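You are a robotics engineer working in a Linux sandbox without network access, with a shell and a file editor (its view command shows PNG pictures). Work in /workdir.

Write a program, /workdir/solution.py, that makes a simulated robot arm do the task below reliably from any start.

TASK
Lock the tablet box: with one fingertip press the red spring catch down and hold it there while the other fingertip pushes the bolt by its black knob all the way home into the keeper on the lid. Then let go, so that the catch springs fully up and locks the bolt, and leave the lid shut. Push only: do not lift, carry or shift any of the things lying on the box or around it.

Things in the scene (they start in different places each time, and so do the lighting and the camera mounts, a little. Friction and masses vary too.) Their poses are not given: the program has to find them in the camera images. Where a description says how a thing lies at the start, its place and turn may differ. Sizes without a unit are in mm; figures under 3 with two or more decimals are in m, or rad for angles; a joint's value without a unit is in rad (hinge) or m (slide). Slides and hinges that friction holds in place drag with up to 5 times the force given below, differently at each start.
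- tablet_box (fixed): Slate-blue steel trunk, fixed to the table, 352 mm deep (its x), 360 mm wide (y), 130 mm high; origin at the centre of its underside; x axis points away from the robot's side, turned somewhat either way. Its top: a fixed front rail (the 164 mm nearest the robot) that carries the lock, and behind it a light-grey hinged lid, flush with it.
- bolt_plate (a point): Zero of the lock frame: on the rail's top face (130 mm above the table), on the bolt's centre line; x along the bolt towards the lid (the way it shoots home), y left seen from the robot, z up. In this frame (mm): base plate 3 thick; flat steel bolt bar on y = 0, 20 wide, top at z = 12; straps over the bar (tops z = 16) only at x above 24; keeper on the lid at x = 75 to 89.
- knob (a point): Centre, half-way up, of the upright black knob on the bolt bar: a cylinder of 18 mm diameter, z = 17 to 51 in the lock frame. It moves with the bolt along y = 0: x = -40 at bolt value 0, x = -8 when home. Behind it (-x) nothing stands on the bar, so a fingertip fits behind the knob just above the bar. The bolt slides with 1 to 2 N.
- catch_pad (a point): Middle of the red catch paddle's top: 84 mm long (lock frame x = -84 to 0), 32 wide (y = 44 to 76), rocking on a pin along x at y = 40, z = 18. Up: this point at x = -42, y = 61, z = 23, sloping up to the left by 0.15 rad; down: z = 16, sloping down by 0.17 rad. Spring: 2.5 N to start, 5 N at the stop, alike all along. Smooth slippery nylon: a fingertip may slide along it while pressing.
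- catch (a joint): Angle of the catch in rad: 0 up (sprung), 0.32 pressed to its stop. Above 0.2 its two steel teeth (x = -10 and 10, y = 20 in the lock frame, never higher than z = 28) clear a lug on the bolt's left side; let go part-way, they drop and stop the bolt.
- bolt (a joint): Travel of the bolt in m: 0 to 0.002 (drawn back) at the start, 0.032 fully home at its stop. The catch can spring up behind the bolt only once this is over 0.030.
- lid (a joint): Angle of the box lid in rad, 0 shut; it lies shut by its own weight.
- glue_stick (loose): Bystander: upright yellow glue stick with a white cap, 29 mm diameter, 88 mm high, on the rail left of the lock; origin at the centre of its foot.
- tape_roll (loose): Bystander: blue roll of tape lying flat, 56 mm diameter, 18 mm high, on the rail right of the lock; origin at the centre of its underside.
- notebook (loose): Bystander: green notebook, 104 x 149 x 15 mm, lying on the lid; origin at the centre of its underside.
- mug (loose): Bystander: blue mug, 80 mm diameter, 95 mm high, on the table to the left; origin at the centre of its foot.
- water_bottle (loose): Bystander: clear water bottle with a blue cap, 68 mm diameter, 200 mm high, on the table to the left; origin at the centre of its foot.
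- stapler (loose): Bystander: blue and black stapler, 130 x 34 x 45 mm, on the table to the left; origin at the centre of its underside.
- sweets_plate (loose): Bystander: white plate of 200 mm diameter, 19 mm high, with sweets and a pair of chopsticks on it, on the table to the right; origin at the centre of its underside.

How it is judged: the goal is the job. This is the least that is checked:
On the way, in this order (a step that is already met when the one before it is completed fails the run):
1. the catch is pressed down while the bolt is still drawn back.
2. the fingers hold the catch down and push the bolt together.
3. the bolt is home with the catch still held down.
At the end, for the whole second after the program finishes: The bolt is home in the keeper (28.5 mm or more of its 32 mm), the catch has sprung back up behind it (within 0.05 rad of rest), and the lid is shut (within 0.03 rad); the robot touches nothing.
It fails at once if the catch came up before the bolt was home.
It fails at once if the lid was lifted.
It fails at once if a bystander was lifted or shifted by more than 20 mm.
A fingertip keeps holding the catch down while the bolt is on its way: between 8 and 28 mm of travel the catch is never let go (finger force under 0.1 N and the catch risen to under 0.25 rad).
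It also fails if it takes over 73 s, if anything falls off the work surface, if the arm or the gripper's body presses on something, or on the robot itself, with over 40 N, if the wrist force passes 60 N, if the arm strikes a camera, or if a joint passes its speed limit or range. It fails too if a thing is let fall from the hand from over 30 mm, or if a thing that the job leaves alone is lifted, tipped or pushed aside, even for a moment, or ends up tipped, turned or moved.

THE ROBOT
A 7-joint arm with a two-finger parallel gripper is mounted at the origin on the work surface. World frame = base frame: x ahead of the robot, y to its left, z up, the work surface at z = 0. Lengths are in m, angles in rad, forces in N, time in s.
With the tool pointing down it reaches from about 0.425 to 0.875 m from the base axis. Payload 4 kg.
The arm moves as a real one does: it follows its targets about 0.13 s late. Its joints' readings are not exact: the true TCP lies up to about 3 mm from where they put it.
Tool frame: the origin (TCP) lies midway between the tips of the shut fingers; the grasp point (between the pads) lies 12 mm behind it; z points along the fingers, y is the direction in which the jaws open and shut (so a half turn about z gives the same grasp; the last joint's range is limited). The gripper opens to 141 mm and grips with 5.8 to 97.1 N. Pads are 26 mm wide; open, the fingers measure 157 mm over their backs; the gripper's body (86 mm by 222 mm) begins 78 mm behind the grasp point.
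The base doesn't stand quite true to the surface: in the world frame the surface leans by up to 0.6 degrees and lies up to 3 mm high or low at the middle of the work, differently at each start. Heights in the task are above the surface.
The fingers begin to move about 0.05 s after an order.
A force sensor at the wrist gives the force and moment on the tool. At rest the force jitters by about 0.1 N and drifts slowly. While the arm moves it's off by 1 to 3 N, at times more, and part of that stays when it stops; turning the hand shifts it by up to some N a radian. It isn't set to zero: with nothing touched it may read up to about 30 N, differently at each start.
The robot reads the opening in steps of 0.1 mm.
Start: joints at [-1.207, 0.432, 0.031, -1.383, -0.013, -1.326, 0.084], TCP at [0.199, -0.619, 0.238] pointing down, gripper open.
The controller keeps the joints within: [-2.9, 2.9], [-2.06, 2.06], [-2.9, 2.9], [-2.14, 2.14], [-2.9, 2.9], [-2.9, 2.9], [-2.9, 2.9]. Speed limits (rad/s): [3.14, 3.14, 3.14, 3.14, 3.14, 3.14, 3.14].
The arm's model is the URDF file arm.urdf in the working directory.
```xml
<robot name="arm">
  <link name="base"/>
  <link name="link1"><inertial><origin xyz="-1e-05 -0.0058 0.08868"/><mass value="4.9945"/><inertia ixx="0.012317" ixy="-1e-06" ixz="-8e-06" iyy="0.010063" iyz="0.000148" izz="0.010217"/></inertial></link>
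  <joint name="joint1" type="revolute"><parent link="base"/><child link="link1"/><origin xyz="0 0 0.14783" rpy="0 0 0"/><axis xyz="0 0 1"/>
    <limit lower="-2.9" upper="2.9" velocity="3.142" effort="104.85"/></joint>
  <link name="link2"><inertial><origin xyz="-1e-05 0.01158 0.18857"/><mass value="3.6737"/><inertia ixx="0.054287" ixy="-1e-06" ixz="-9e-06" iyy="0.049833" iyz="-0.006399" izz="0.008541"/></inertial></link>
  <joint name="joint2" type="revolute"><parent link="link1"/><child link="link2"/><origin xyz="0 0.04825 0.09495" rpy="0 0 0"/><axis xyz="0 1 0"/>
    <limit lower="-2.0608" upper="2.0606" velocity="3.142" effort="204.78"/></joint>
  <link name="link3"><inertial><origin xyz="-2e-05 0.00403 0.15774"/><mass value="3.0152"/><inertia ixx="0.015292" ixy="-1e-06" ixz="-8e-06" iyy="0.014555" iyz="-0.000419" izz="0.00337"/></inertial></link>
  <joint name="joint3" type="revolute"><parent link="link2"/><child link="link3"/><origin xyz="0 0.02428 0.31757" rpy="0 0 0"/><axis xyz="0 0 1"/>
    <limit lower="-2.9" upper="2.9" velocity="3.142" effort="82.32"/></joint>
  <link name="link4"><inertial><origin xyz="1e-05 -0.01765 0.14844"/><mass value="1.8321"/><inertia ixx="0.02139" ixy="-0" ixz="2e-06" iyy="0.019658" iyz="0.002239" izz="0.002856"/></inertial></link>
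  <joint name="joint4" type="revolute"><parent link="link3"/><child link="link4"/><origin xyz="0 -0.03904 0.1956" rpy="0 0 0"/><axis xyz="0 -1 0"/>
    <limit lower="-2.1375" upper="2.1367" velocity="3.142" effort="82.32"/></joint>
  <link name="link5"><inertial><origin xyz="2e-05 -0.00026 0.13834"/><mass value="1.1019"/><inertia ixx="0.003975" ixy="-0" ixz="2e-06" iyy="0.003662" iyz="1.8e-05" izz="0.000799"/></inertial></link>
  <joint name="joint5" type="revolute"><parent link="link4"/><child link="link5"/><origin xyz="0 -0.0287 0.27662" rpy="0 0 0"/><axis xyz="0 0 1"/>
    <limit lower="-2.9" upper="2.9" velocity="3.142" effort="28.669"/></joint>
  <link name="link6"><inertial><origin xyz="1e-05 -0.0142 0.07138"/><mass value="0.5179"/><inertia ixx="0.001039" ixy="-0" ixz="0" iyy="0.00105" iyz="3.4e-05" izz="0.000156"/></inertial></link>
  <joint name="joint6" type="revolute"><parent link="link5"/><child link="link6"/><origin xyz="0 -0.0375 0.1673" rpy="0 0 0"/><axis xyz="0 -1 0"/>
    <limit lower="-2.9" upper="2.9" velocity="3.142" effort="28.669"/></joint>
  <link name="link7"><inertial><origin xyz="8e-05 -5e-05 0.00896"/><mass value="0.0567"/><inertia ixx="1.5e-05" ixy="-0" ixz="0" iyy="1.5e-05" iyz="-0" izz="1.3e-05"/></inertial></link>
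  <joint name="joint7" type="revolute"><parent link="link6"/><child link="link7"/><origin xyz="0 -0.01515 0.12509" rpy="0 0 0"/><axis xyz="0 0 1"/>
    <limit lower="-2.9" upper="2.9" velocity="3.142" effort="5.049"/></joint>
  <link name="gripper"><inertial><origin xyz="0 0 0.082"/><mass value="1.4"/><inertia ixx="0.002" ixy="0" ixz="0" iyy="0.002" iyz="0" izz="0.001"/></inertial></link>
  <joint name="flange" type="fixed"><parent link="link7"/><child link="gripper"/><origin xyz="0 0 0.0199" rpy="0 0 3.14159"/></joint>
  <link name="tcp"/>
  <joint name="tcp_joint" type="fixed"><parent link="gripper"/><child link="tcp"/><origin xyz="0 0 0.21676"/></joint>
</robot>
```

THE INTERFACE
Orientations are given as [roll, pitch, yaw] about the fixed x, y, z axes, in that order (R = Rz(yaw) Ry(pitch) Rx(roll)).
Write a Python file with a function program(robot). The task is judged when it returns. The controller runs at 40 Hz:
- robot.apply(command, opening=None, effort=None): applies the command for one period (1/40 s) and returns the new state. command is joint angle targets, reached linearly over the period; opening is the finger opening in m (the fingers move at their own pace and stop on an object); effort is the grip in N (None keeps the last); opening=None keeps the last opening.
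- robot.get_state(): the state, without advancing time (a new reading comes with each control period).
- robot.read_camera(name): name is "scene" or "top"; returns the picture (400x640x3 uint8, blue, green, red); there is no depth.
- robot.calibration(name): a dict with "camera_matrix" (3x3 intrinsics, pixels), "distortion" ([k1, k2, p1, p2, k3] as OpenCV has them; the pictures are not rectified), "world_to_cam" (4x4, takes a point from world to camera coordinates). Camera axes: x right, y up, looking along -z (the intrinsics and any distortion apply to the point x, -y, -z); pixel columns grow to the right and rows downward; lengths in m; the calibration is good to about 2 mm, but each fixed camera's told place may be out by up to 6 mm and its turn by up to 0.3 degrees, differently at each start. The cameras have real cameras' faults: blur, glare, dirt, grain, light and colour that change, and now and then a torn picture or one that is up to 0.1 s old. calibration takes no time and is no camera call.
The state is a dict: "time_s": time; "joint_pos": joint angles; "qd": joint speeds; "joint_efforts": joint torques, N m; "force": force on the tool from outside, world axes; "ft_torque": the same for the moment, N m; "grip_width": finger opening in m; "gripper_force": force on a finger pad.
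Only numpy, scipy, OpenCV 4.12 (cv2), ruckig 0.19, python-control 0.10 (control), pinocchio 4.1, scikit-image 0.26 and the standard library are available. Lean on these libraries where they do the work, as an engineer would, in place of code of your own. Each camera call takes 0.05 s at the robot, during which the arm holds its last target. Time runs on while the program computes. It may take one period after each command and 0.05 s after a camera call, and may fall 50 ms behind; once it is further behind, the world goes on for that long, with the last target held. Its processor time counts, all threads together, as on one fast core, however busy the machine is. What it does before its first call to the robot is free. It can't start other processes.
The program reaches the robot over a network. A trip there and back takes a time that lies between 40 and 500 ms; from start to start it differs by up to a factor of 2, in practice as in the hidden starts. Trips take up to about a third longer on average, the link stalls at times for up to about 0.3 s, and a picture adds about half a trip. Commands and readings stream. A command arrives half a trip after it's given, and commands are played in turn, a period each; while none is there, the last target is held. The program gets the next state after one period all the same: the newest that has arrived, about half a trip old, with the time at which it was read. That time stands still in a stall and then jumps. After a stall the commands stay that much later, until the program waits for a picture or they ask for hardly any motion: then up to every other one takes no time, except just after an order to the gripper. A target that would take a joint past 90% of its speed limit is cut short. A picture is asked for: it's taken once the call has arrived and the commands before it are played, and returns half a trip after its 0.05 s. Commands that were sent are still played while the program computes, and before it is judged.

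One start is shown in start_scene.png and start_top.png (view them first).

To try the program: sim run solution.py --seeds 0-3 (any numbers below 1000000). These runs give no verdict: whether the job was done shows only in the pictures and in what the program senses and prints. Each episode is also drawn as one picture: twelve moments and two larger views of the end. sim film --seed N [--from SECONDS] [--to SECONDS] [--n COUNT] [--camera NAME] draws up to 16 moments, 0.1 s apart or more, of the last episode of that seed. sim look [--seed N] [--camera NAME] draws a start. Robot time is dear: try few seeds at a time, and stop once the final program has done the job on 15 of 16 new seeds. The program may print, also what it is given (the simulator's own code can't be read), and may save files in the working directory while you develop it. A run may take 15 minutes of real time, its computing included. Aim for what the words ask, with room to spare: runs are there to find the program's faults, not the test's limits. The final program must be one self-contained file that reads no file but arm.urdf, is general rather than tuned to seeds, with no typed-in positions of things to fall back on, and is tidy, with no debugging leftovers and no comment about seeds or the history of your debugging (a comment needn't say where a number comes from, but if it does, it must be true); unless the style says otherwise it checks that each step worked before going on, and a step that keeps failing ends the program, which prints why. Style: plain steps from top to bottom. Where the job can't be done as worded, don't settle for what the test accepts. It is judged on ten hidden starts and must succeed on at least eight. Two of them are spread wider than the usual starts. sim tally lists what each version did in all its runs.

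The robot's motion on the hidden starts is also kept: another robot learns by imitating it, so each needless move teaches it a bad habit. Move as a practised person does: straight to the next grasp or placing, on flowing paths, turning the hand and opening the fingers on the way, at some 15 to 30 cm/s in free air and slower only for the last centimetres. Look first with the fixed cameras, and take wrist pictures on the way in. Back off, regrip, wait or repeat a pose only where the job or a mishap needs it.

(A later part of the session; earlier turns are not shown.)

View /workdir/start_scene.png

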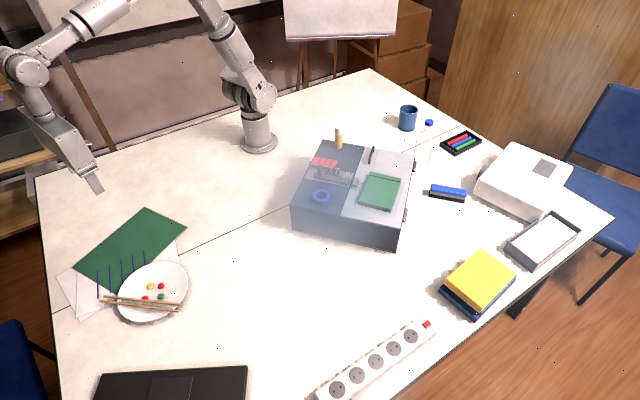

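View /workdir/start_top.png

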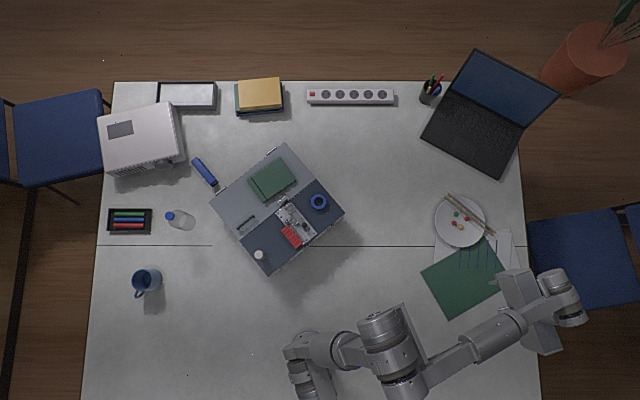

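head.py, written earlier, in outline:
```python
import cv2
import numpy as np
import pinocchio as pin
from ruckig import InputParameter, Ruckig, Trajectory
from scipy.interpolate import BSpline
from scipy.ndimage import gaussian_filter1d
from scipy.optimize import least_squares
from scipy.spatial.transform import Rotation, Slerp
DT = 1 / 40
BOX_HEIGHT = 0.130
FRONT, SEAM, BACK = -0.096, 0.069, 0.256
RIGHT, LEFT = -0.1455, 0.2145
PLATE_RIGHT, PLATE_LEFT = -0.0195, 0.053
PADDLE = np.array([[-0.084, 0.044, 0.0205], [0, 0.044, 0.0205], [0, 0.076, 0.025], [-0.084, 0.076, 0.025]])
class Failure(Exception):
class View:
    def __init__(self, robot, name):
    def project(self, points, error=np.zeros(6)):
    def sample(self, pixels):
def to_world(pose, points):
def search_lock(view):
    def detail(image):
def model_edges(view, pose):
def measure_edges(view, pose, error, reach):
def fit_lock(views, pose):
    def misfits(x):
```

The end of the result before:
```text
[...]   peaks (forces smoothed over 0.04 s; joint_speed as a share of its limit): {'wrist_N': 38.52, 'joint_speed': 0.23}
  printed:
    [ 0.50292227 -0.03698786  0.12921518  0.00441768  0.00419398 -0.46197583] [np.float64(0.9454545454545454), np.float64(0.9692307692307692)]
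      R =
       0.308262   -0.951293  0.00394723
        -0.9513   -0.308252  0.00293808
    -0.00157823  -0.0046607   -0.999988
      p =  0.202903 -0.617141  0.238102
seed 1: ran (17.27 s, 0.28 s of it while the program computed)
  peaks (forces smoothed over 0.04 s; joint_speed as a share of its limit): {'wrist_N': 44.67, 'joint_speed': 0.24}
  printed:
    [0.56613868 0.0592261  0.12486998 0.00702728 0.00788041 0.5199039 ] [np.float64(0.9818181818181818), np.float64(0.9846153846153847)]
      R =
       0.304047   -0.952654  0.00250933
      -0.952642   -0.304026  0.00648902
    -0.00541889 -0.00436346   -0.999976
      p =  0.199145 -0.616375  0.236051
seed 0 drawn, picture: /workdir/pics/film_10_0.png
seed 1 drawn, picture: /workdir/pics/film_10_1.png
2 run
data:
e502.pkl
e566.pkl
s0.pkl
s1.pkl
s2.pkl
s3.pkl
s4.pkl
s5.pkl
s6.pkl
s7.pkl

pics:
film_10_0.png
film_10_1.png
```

```bash
cd /workdir; cat > pl.py <<'E'
import pickle,sys,numpy as np,matplotlib;matplotlib.use('Agg');import matplotlib.pyplot as P
fs=sys.argv[1:];_,A=P.subplots(4,len(fs),figsize=(20,13),squeeze=False)
for f,a in zip(fs,A.T):
    L=pickle.load(open(f,'rb'))['log'];t=L[:,1];k=np.argmax(L[:,0]==1)+25
    a[0].plot(t,L[:,[2,5]]*1e3);a[0].set_ylim(-85,-15);a[1].plot(t,L[:,[4,7,3,6]]*1e3);a[1].set_ylim(10,50)
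    a[2].plot(t,L[:,8:11]-L[k,8:11],'.-',ms=2);a[3].plot(t,L[:,11:14]-L[k,11:14]);a[2].plot(t,L[:,15],'k');a[2].set_ylim(-25,25)
    for x in a:x.grid()
P.tight_layout();P.savefig('z.png',dpi=95)
E
python3 pl.py data/e502.pkl data/e566.pkl
```

View /workdir/z.png

View /workdir/pics/film_10_0.png

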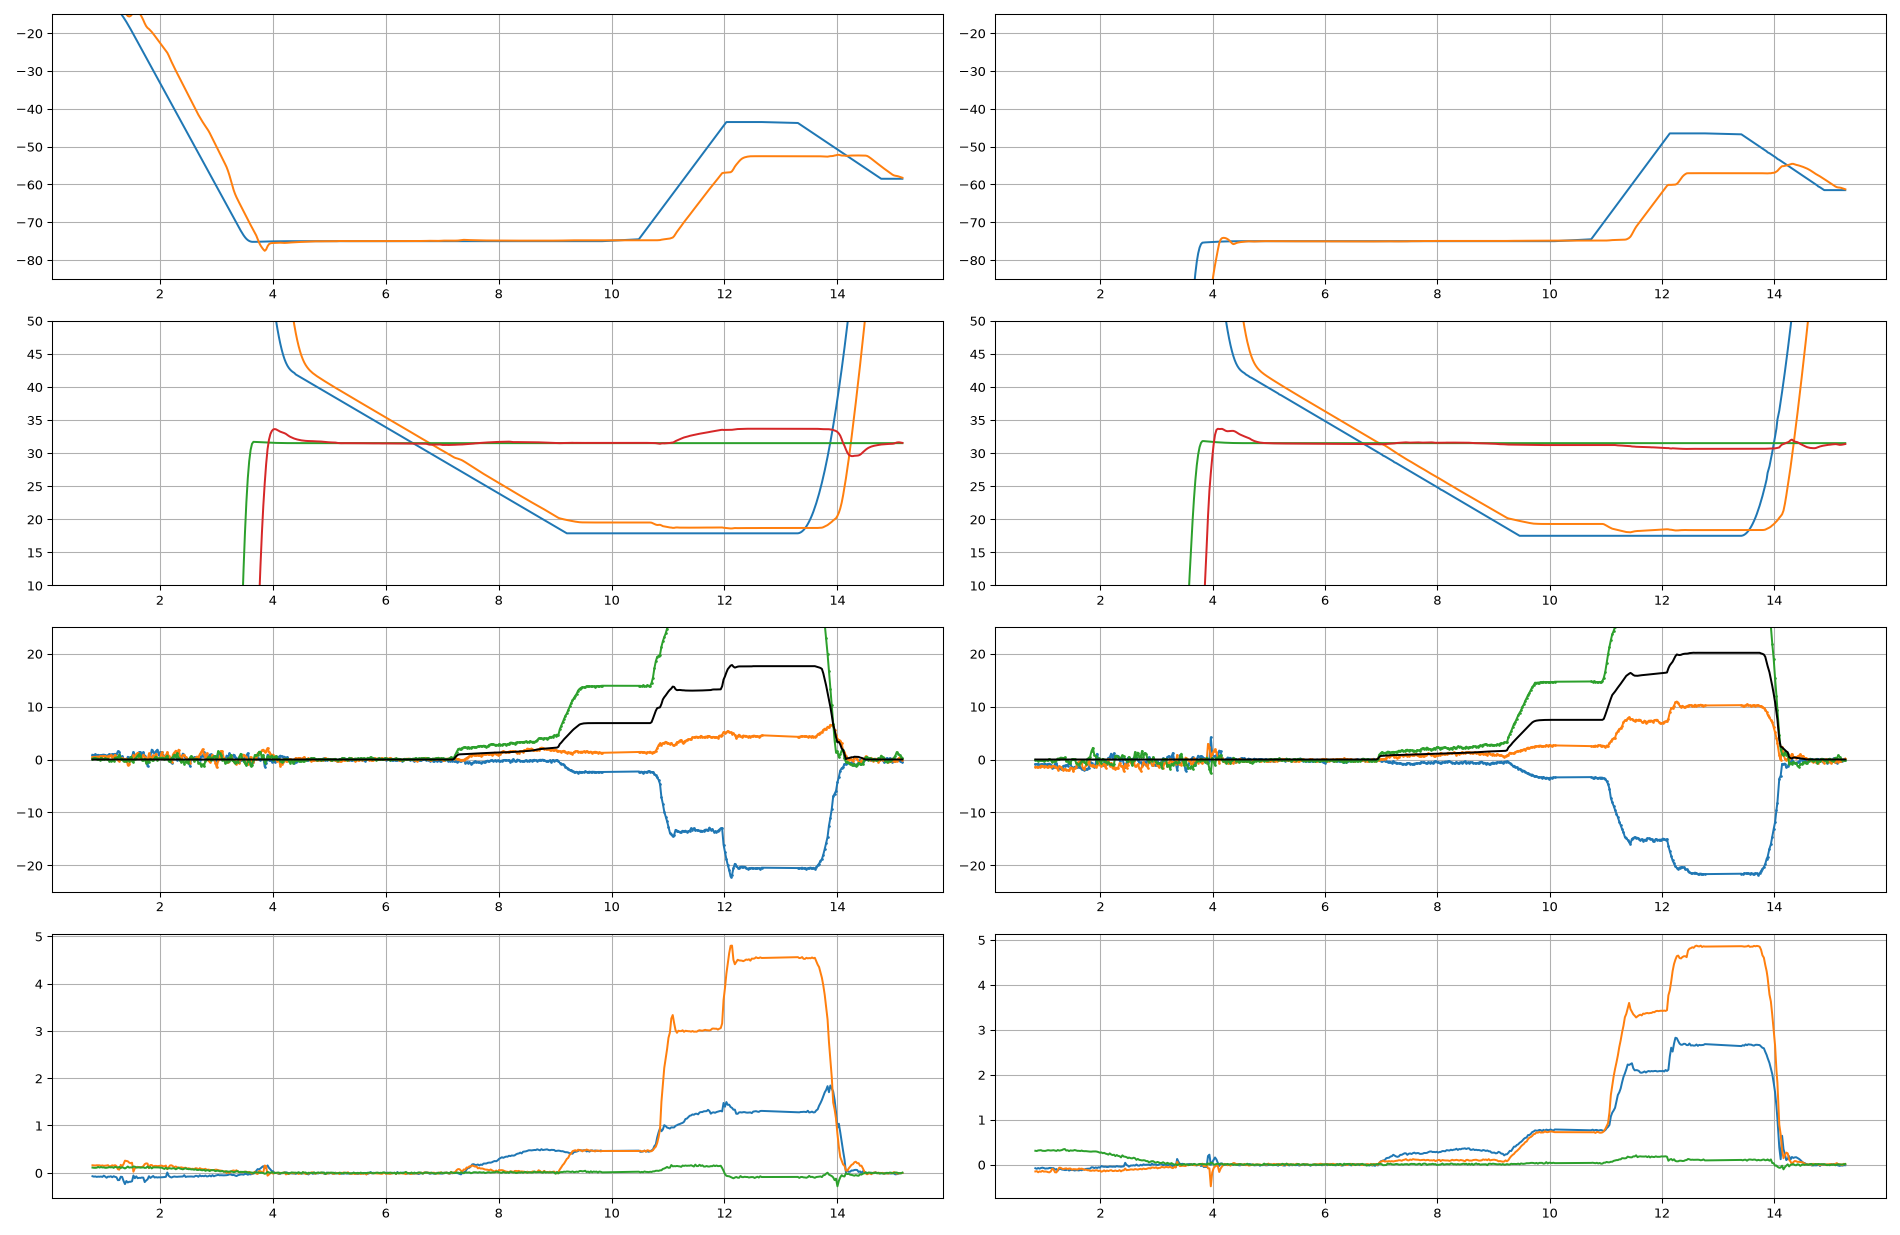

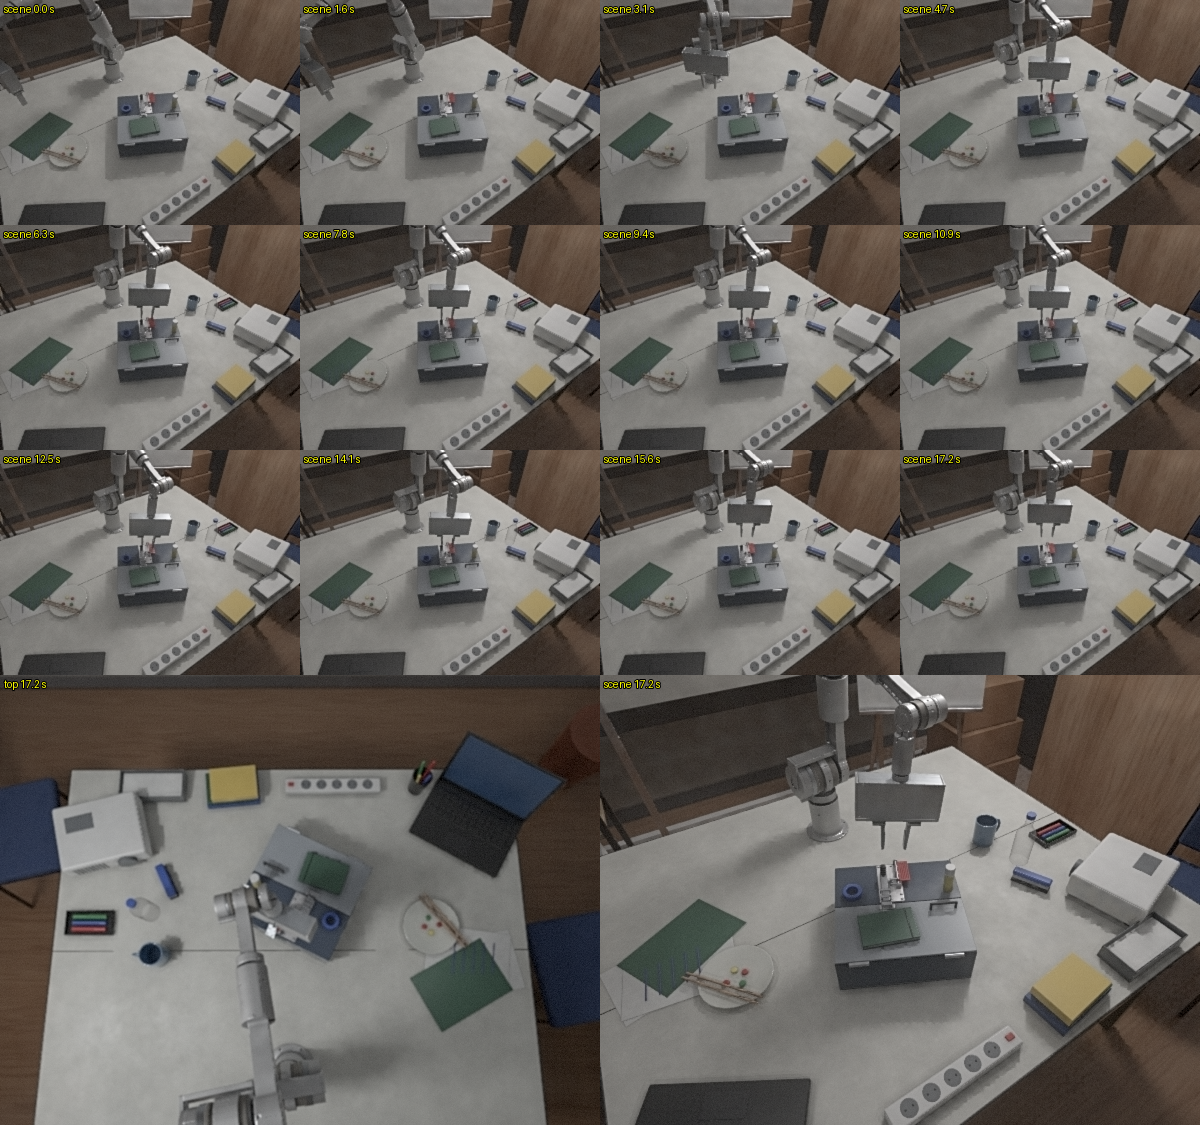

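```bash
cd /workdir; cat > ov.py <<'E'
import sys,pickle
from head import *
class Fake:
    def __init__(s,cal,im): s.c=cal;s.i=im
    def calibration(s,n): return s.c[n]
    def read_camera(s,n): return s.i[n]
m=pin.buildModelFromUrdf("arm.urdf");da=m.createData()
def fk(q): pin.framesForwardKinematics(m,da,q);return da.oMf[m.getFrameId('tcp')].copy()
if __name__=="__main__":
  rows=[]
  for f in sys.argv[1:]:
    d=pickle.load(open(f,'rb'));row=[]
    for im,st in d['pics']:
        v=View(Fake(d['cal'],im),'scene');e=d['err'][1];T=fk(st['joint_pos']);w=st['grip_width']/2
        c=v.project(to_world(d['pose'],[[-.04,.03,.07]]),e)[0].astype(int)-40
        z=cv2.resize(im['scene'][c[1]:c[1]+80,c[0]:c[0]+80],None,fx=8,fy=8,interpolation=cv2.INTER_CUBIC);z=(255*(z/255)**.7).astype(np.uint8)
        for s in(-1,1):
            P=np.array([[x,s*(w+y),0] for x,y in((-.013,0),(.013,0),(.013,.008),(-.013,.008))])@T.rotation.T+T.translation
            cv2.polylines(z,[((v.project(P,e)-c+.5)*8).astype(np.int32)],True,(0,255,0))
        for x in(-.04,-.008):
            a=np.linspace(0,6.3,20);cv2.polylines(z,[((v.project(to_world(d['pose'],np.c_[x+.009*np.cos(a),.009*np.sin(a),a*0+.051]),e)-c+.5)*8).astype(np.int32)],True,(0,255,255))
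        row.append(z)
    rows.append(cv2.hconcat(row))
  cv2.imwrite('z.png',cv2.vconcat(rows))
E
python3 ov.py data/e502.pkl data/e566.pkl; python3 -c "
import pickle,numpy as np
np.set_printoptions(precision=2,suppress=True,linewidth=170,threshold=99999)
for f in('502','566'):
    L=pickle.load(open(f'data/e{f}.pkl','rb'))['log'];k=np.argmax(L[:,15]>0);L[:,8:14]-=L[k-20:k-2,8:14].mean(0);L[:,2:8]*=1e3;L[:,14]*=1e3
    print(L[list(range(k-2,k+8))+list(range(k+8,k+210,4))])
"
```

View /workdir/z.png

```text
[[  1.     7.16 -75.    31.5   28.12 -74.87  31.24  29.61  -0.03   0.25   0.26   0.     0.02   0.02  55.01   0.  ]
 [  1.     7.18 -75.    31.5   28.   -74.87  31.24  29.49  -0.17   0.11   0.11  -0.    -0.     0.01  55.01   0.  ]
 [  1.     7.21 -75.    31.5   27.87 -74.87  31.24  29.36  -0.07   0.01   0.16   0.01   0.01  -0.    55.01   0.11]
 [  1.     7.23 -75.    31.5   27.75 -74.86  31.26  29.27  -0.1    0.25   0.72   0.01   0.02   0.    55.01   0.44]
 [  1.     7.26 -75.    31.5   27.62 -74.85  31.27  29.21  -0.33   0.01   1.28   0.01   0.06   0.01  55.01   0.7 ]
 [  1.     7.28 -75.    31.5   27.5  -74.83  31.28  29.14  -0.19   0.02   1.76  -0.     0.08   0.01  55.01   0.91]
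 [  1.     7.31 -75.    31.5   27.37 -74.78  31.28  29.07  -0.11  -0.09   1.89  -0.01   0.08  -0.    55.01   0.97]
 [  1.     7.33 -75.    31.5   27.25 -74.72  31.3   28.98  -0.09  -0.18   1.81  -0.02   0.05   0.01  55.01   0.99]
 [  1.     7.36 -75.    31.5   27.12 -74.66  31.3   28.89   0.02  -0.15   2.01   0.     0.04   0.    55.01   1.  ]
 [  1.     7.38 -75.    31.5   27.   -74.65  31.32  28.77  -0.03  -0.15   2.13   0.02   0.07  -0.01  55.01   1.01]
 [  1.     7.41 -75.    31.5   26.87 -74.67  31.35  28.63  -0.44   0.01   2.11   0.03   0.07   0.01  55.01   1.03]
 [  1.     7.51 -75.    31.5   26.37 -74.71  31.4   28.07  -0.64   0.65   2.05   0.15   0.14  -0.01  55.01   1.07]
 [  1.     7.61 -75.    31.5   25.87 -74.76  31.48  27.53  -0.41   0.72   2.18   0.17   0.14   0.01  55.01   1.13]
 [  1.     7.71 -75.    31.5   25.37 -74.79  31.55  27.    -0.39   0.82   2.34   0.17   0.1    0.01  55.01   1.19]
 [  1.     7.81 -75.    31.5   24.87 -74.82  31.61  26.47  -0.08   0.94   2.3    0.22   0.07   0.02  55.01   1.24]
 [  1.     7.91 -75.    31.5   24.37 -74.84  31.66  25.96  -0.15   1.05   2.67   0.25   0.04   0.01  55.01   1.29]
 [  1.     8.01 -75.    31.5   23.87 -74.85  31.68  25.44  -0.17   1.     2.72   0.3    0.06   0.01  55.01   1.33]
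 [  1.     8.11 -75.    31.5   23.37 -74.86  31.71  24.94   0.04   1.38   2.74   0.34   0.04   0.01  55.01   1.36]
 [  1.     8.21 -75.    31.5   22.87 -74.85  31.71  24.44  -0.27   1.43   3.01   0.36   0.03   0.03  55.01   1.4 ]
 [  1.     8.31 -75.    31.5   22.37 -74.86  31.65  23.93  -0.15   1.37   3.03   0.4    0.04  -0.    55.01   1.46]
 [  1.     8.41 -75.    31.5   21.88 -74.86  31.65  23.43  -0.15   1.47   3.11   0.42   0.03   0.02  55.01   1.53]
 [  1.     8.51 -75.    31.5   21.37 -74.85  31.65  22.94  -0.15   1.97   3.06   0.47   0.03   0.    55.01   1.6 ]
 [  1.     8.61 -75.    31.5   20.87 -74.86  31.65  22.45   0.01   1.68   3.18   0.49   0.03   0.01  55.01   1.72]
 [  1.     8.71 -75.    31.5   20.37 -74.85  31.62  21.97  -0.01   1.73   3.81   0.49   0.06   0.02  55.01   1.93]
 [  1.     8.81 -75.    31.5   19.87 -74.85  31.59  21.48  -0.03   1.91   3.83   0.49   0.04   0.03  55.01   2.05]
 [  1.     8.91 -75.    31.5   19.37 -74.85  31.56  20.98  -0.03   1.75   4.1    0.49   0.03   0.01  55.01   2.14]
 [  1.     9.01 -75.    31.5   18.87 -74.85  31.51  20.47  -0.05   1.74   4.34   0.47   0.01  -0.02  55.01   2.23]
 [  1.     9.11 -75.    31.5   18.37 -74.83  31.51  20.08  -0.63   1.4    6.17   0.46   0.12   0.02  55.01   3.18]
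 [  1.     9.21 -75.    31.5   17.87 -74.8   31.52  19.89  -1.41   1.15   8.52   0.44   0.3    0.03  55.01   4.37]
 [  2.     9.31 -75.    31.5   17.87 -74.78  31.55  19.71  -2.02   1.03  10.97   0.41   0.46   0.03  55.01   5.5 ]
 [  2.     9.41 -75.    31.5   17.87 -74.77  31.54  19.58  -2.38   1.42  12.85   0.47   0.49   0.02  55.01   6.41]
 [  2.     9.51 -75.    31.5   17.87 -74.77  31.54  19.52  -2.26   1.43  13.46   0.49   0.48   0.04  55.01   6.82]
 [  2.     9.61 -75.    31.5   17.87 -74.77  31.54  19.51  -2.16   1.33  13.66   0.46   0.47   0.01  55.01   6.87]
 [  2.     9.71 -75.    31.5   17.87 -74.78  31.53  19.51  -2.21   1.38  13.6    0.48   0.45   0.02  55.01   6.87]
 [  2.     9.81 -75.    31.5   17.87 -74.78  31.54  19.51  -2.24   1.19  13.72   0.48   0.46   0.02  55.01   6.88]
 [  3.    10.53 -73.5   31.5   17.87 -74.77  31.54  19.51  -2.17   1.35  13.65   0.46   0.45   0.02  55.01   6.87]
 [  3.    10.63 -71.5   31.5   17.87 -74.77  31.54  19.51  -2.18   1.25  13.84   0.46   0.48   0.02  55.01   6.87]
 [  3.    10.73 -69.5   31.5   17.87 -74.77  31.53  19.39  -2.26   1.25  15.3    0.5    0.48   0.03  55.01   7.73]
 [  3.    10.83 -67.5   31.5   17.87 -74.73  31.44  19.15  -3.7    2.62  19.38   0.86   0.76   0.04  55.01   9.78]
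 [  3.    10.93 -65.5   31.5   17.87 -74.5   31.47  18.91  -9.73   3.07  22.94   1.02   2.22   0.09  55.01  11.77]
 [  3.    11.03 -63.5   31.5   17.87 -74.3   31.52  18.76 -13.7    2.79  25.99   0.94   2.97   0.11  55.01  13.17]
 [  3.    11.13 -61.5   31.5   17.87 -73.07  31.81  18.75 -13.16   2.77  26.22   1.     3.02   0.14  55.01  13.27]
 [  3.    11.23 -59.5   31.5   17.87 -71.    32.18  18.73 -13.5    3.62  25.69   1.05   3.     0.13  55.01  13.1 ]
 [  3.    11.33 -57.5   31.5   17.87 -69.02  32.48  18.73 -13.51   3.58  25.36   1.15   3.     0.15  55.01  13.03]
 [  3.    11.43 -55.5   31.5   17.87 -67.05  32.69  18.73 -13.09   4.09  25.02   1.24   3.     0.15  55.01  13.01]
 [  3.    11.53 -53.5   31.5   17.87 -65.1   32.88  18.73 -13.27   4.1   25.51   1.24   3.01   0.15  55.01  13.02]
 [  3.    11.63 -51.5   31.5   17.87 -63.16  33.04  18.74 -13.3    4.12  25.97   1.31   3.02   0.14  55.01  13.06]
 [  3.    11.73 -49.5   31.5   17.87 -61.23  33.18  18.75 -12.73   4.33  25.63   1.31   3.01   0.14  55.01  13.1 ]
 [  3.    11.83 -47.5   31.5   17.87 -59.41  33.34  18.75 -13.46   4.11  25.68   1.28   3.05   0.14  55.01  13.22]
 [  3.    11.93 -45.5   31.5   17.87 -57.47  33.49  18.76 -12.87   4.44  25.91   1.32   3.06   0.15  55.01  13.25]
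 [  3.    12.03 -43.5   31.5   17.87 -56.88  33.49  18.67 -18.69   5.06  29.16   1.5    4.21  -0.06  55.01  16.44]
 [  4.    12.13 -43.5   31.5   17.87 -56.5   33.52  18.61 -21.69   4.79  31.91   1.38   4.81  -0.1   55.01  17.84]
 [  4.    12.23 -43.5   31.5   17.87 -54.33  33.63  18.66 -20.29   4.33  31.54   1.26   4.51  -0.1   55.01  17.54]
 [  4.    12.33 -43.5   31.5   17.87 -52.98  33.66  18.67 -20.13   4.45  31.75   1.29   4.48  -0.09  55.01  17.58]
 [  4.    12.43 -43.5   31.5   17.87 -52.59  33.67  18.68 -20.42   4.27  31.56   1.28   4.52  -0.1   55.01  17.6 ]
 [  4.    12.53 -43.5   31.5   17.87 -52.54  33.67  18.67 -20.43   4.41  31.64   1.31   4.54  -0.11  55.01  17.62]
 [  4.    12.63 -43.5   31.5   17.87 -52.54  33.67  18.67 -20.48   4.34  31.77   1.32   4.56  -0.07  55.01  17.63]
 [  5.    13.35 -44.25  31.5   18.02 -52.54  33.67  18.67 -20.38   4.29  31.66   1.29   4.55  -0.09  55.01  17.63]
 [  5.    13.45 -45.25  31.5   18.92 -52.54  33.68  18.68 -20.5    4.28  31.66   1.29   4.55  -0.1   55.01  17.63]
 [  5.    13.55 -46.25  31.5   20.62 -52.54  33.67  18.67 -20.4    4.29  31.58   1.3    4.56  -0.08  55.01  17.63]
 [  5.    13.65 -47.25  31.5   23.12 -52.55  33.66  18.69 -19.88   4.66  31.16   1.35   4.41  -0.08  55.01  17.48]]
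[[  1.     6.89 -75.    31.5   30.38 -75.06  31.35  31.85  -0.03  -0.1   -0.    -0.02   0.01  -0.    55.01   0.  ]
 [  1.     6.92 -75.    31.5   30.25 -75.07  31.35  31.73  -0.04   0.2   -0.12   0.    -0.     0.01  55.01   0.  ]
 [  1.     6.94 -75.    31.5   30.13 -75.07  31.35  31.6    0.22   0.11   0.19  -0.01  -0.01   0.01  55.01   0.13]
 [  1.     6.97 -75.    31.5   30.   -75.06  31.33  31.51   0.02   0.11   1.08   0.03   0.04   0.02  55.01   0.46]
 [  1.     6.99 -75.    31.5   29.88 -75.06  31.33  31.45  -0.08   0.2    1.35   0.08   0.06   0.02  55.01   0.67]
 [  1.     7.02 -75.    31.5   29.75 -75.05  31.33  31.38  -0.1    0.17   1.58   0.09   0.07   0.    55.01   0.69]
 [  1.     7.03 -75.    31.5   29.63 -75.04  31.34  31.31  -0.02   0.2    1.42   0.09   0.09  -0.01  55.01   0.71]
 [  1.     7.07 -75.    31.5   29.5  -75.02  31.36  31.15  -0.11   0.21   1.41   0.11   0.07  -0.01  55.01   0.73]
 [  1.     7.09 -75.    31.5   29.38 -75.01  31.37  31.02  -0.19   0.38   1.47   0.15   0.07  -0.01  55.01   0.75]
 [  1.     7.12 -75.    31.5   29.25 -75.02  31.39  30.89  -0.4    0.81   1.66   0.15   0.07   0.02  55.01   0.77]
 [  1.     7.14 -75.    31.5   29.12 -75.03  31.41  30.75  -0.28   0.62   1.62   0.16   0.07   0.01  55.01   0.79]
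 [  1.     7.23 -75.    31.5   28.62 -75.05  31.46  30.24  -0.44   0.57   1.53   0.21   0.07   0.    55.01   0.85]
 [  1.     7.34 -75.    31.5   28.12 -75.06  31.55  29.64  -0.54   0.89   1.75   0.22   0.09  -0.    55.01   0.88]
 [  1.     7.44 -75.    31.5   27.62 -75.05  31.62  29.11  -0.73   1.06   1.95   0.26   0.12   0.01  55.01   0.92]
 [  1.     7.54 -75.    31.5   27.12 -75.    31.58  28.63  -0.71   0.96   1.89   0.24   0.1    0.02  55.01   0.94]
 [  1.     7.64 -75.    31.5   26.62 -75.01  31.62  28.11  -0.64   0.97   1.95   0.26   0.11   0.    55.01   0.99]
 [  1.     7.74 -75.    31.5   26.12 -74.96  31.57  27.62  -0.44   0.79   2.32   0.25   0.1    0.01  55.01   1.01]
 [  1.     7.84 -75.    31.5   25.62 -74.96  31.6   27.11  -0.43   1.3    2.19   0.28   0.1    0.01  55.01   1.05]
 [  1.     7.94 -75.    31.5   25.12 -74.94  31.57  26.62  -0.33   0.79   2.28   0.29   0.1    0.01  55.01   1.08]
 [  1.     8.04 -75.    31.5   24.62 -74.94  31.56  26.13  -0.54   0.94   2.23   0.29   0.1   -0.    55.01   1.11]
 [  1.     8.14 -75.    31.5   24.12 -74.94  31.57  25.63  -0.28   1.13   2.44   0.3    0.09   0.    55.01   1.14]
 [  1.     8.24 -75.    31.5   23.62 -74.94  31.58  25.13  -0.43   1.36   2.3    0.34   0.09   0.02  55.01   1.18]
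 [  1.     8.34 -75.    31.5   23.12 -74.95  31.57  24.62  -0.35   1.02   2.38   0.36   0.1    0.    55.01   1.21]
 [  1.     8.44 -75.    31.5   22.62 -74.95  31.57  24.12  -0.5    1.49   2.35   0.36   0.09   0.01  55.01   1.24]
 [  1.     8.54 -75.    31.5   22.12 -74.95  31.56  23.62  -0.45   1.54   2.38   0.37   0.1   -0.    55.01   1.28]
 [  1.     8.64 -75.    31.5   21.62 -74.94  31.51  23.14  -0.56   1.37   2.67   0.35   0.1   -0.01  55.01   1.33]
 [  1.     8.74 -75.    31.5   21.12 -74.93  31.49  22.65  -0.47   1.19   2.69   0.33   0.09   0.02  55.01   1.41]
 [  1.     8.84 -75.    31.5   20.62 -74.94  31.45  22.17  -0.49   1.11   3.01   0.32   0.1    0.    55.01   1.47]
 [  1.     8.94 -75.    31.5   20.12 -74.93  31.43  21.68  -0.7    1.16   2.94   0.3    0.09   0.02  55.01   1.52]
 [  1.     9.04 -75.    31.5   19.62 -74.93  31.4   21.18  -0.49   0.91   2.9    0.26   0.1    0.01  55.01   1.56]
 [  1.     9.14 -75.    31.5   19.12 -74.93  31.34  20.69  -0.3    0.9    3.26   0.25   0.07  -0.    55.01   1.61]
 [  1.     9.24 -75.    31.5   18.62 -74.94  31.3   20.21  -0.26   0.88   3.42   0.24   0.07   0.01  55.01   1.75]
 [  1.     9.34 -75.    31.5   18.12 -74.91  31.28  19.97  -1.09   1.28   6.22   0.36   0.21   0.01  55.01   3.16]
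 [  1.     9.44 -75.    31.5   17.62 -74.91  31.25  19.79  -1.69   1.73   8.5    0.46   0.33   0.02  55.01   4.29]
 [  2.     9.54 -75.    31.5   17.5  -74.89  31.25  19.61  -2.     2.02  10.56   0.58   0.46   0.02  55.01   5.38]
 [  2.     9.64 -75.    31.5   17.5  -74.88  31.22  19.44  -2.66   2.27  12.77   0.66   0.6    0.03  55.01   6.48]
 [  2.     9.74 -75.    31.5   17.5  -74.87  31.21  19.32  -3.05   2.59  14.67   0.77   0.68   0.03  55.01   7.27]
 [  2.     9.84 -75.    31.5   17.5  -74.86  31.21  19.3   -3.26   2.74  14.8    0.77   0.71   0.04  55.01   7.43]
 [  2.     9.94 -75.    31.5   17.5  -74.86  31.21  19.29  -3.32   2.81  14.81   0.78   0.72   0.05  55.01   7.48]
 [  2.    10.04 -75.    31.5   17.5  -74.86  31.21  19.28  -3.34   2.57  14.82   0.78   0.73   0.03  55.01   7.49]
 [  3.    10.77 -74.    31.5   17.5  -74.85  31.21  19.29  -3.3    2.57  14.8    0.78   0.72   0.04  55.01   7.49]
 [  3.    10.87 -72.    31.5   17.5  -74.85  31.21  19.29  -3.39   2.77  14.73   0.76   0.72   0.02  55.01   7.49]
 [  3.    10.97 -70.    31.5   17.5  -74.85  31.21  19.25  -3.47   2.68  15.62   0.75   0.74   0.04  55.01   7.68]
 [  3.    11.07 -68.    31.5   17.5  -74.78  31.22  18.78  -5.38   3.21  21.44   0.89   1.16   0.05  55.01  10.77]
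 [  3.    11.17 -66.    31.5   17.5  -74.67  31.21  18.47  -9.42   4.24  25.21   1.27   2.13   0.09  55.01  12.84]
 [  3.    11.27 -64.    31.5   17.5  -74.62  31.15  18.28 -12.35   6.    27.64   1.7    2.76   0.12  55.01  14.3 ]
 [  3.    11.37 -62.    31.5   17.5  -74.53  31.09  18.07 -14.73   7.52  30.21   2.13   3.35   0.14  55.01  15.8 ]
 [  3.    11.47 -60.    31.5   17.5  -73.2   31.    18.08 -14.88   7.76  30.89   2.26   3.4    0.16  55.01  16.18]
 [  3.    11.57 -58.    31.5   17.5  -70.69  30.94  18.23 -14.67   7.49  30.23   2.1    3.3    0.16  55.01  15.81]
 [  3.    11.67 -56.    31.5   17.5  -68.73  30.92  18.27 -15.22   7.17  30.52   2.06   3.36   0.18  55.01  15.94]
 [  3.    11.77 -54.    31.5   17.5  -66.75  30.88  18.32 -14.8    7.44  31.04   2.09   3.36   0.18  55.01  16.06]
 [  3.    11.87 -52.    31.5   17.5  -64.78  30.85  18.37 -15.23   7.51  31.39   2.09   3.39   0.17  55.01  16.17]
 [  3.    11.97 -50.    31.5   17.5  -62.82  30.81  18.42 -15.01   7.    31.51   2.09   3.42   0.17  55.01  16.28]
 [  3.    12.07 -48.    31.5   17.5  -60.85  30.75  18.47 -15.09   7.33  31.58   2.11   3.42   0.18  55.01  16.39]
 [  4.    12.17 -46.5   31.5   17.5  -60.11  30.69  18.41 -18.07   9.81  34.3    2.61   4.07   0.12  55.01  18.11]
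 [  4.    12.27 -46.5   31.5   17.5  -59.86  30.67  18.31 -20.38  11.07  36.91   2.82   4.64   0.07  55.01  19.84]
 [  4.    12.37 -46.5   31.5   17.5  -57.94  30.64  18.37 -20.26  10.26  36.75   2.67   4.62   0.08  55.01  19.88]
 [  4.    12.47 -46.5   31.5   17.5  -57.03  30.64  18.37 -20.89  10.3   37.54   2.66   4.76   0.12  55.01  20.02]
 [  4.    12.57 -46.5   31.5   17.5  -57.03  30.64  18.36 -21.35  10.24  37.92   2.65   4.82   0.11  55.01  20.16]
 [  4.    12.67 -46.5   31.5   17.5  -57.02  30.64  18.36 -21.47  10.36  37.9    2.67   4.85   0.11  55.01  20.16]
 [  4.    12.77 -46.5   31.5   17.5  -57.02  30.64  18.36 -21.53  10.32  37.98   2.69   4.85   0.09  55.01  20.15]]
```

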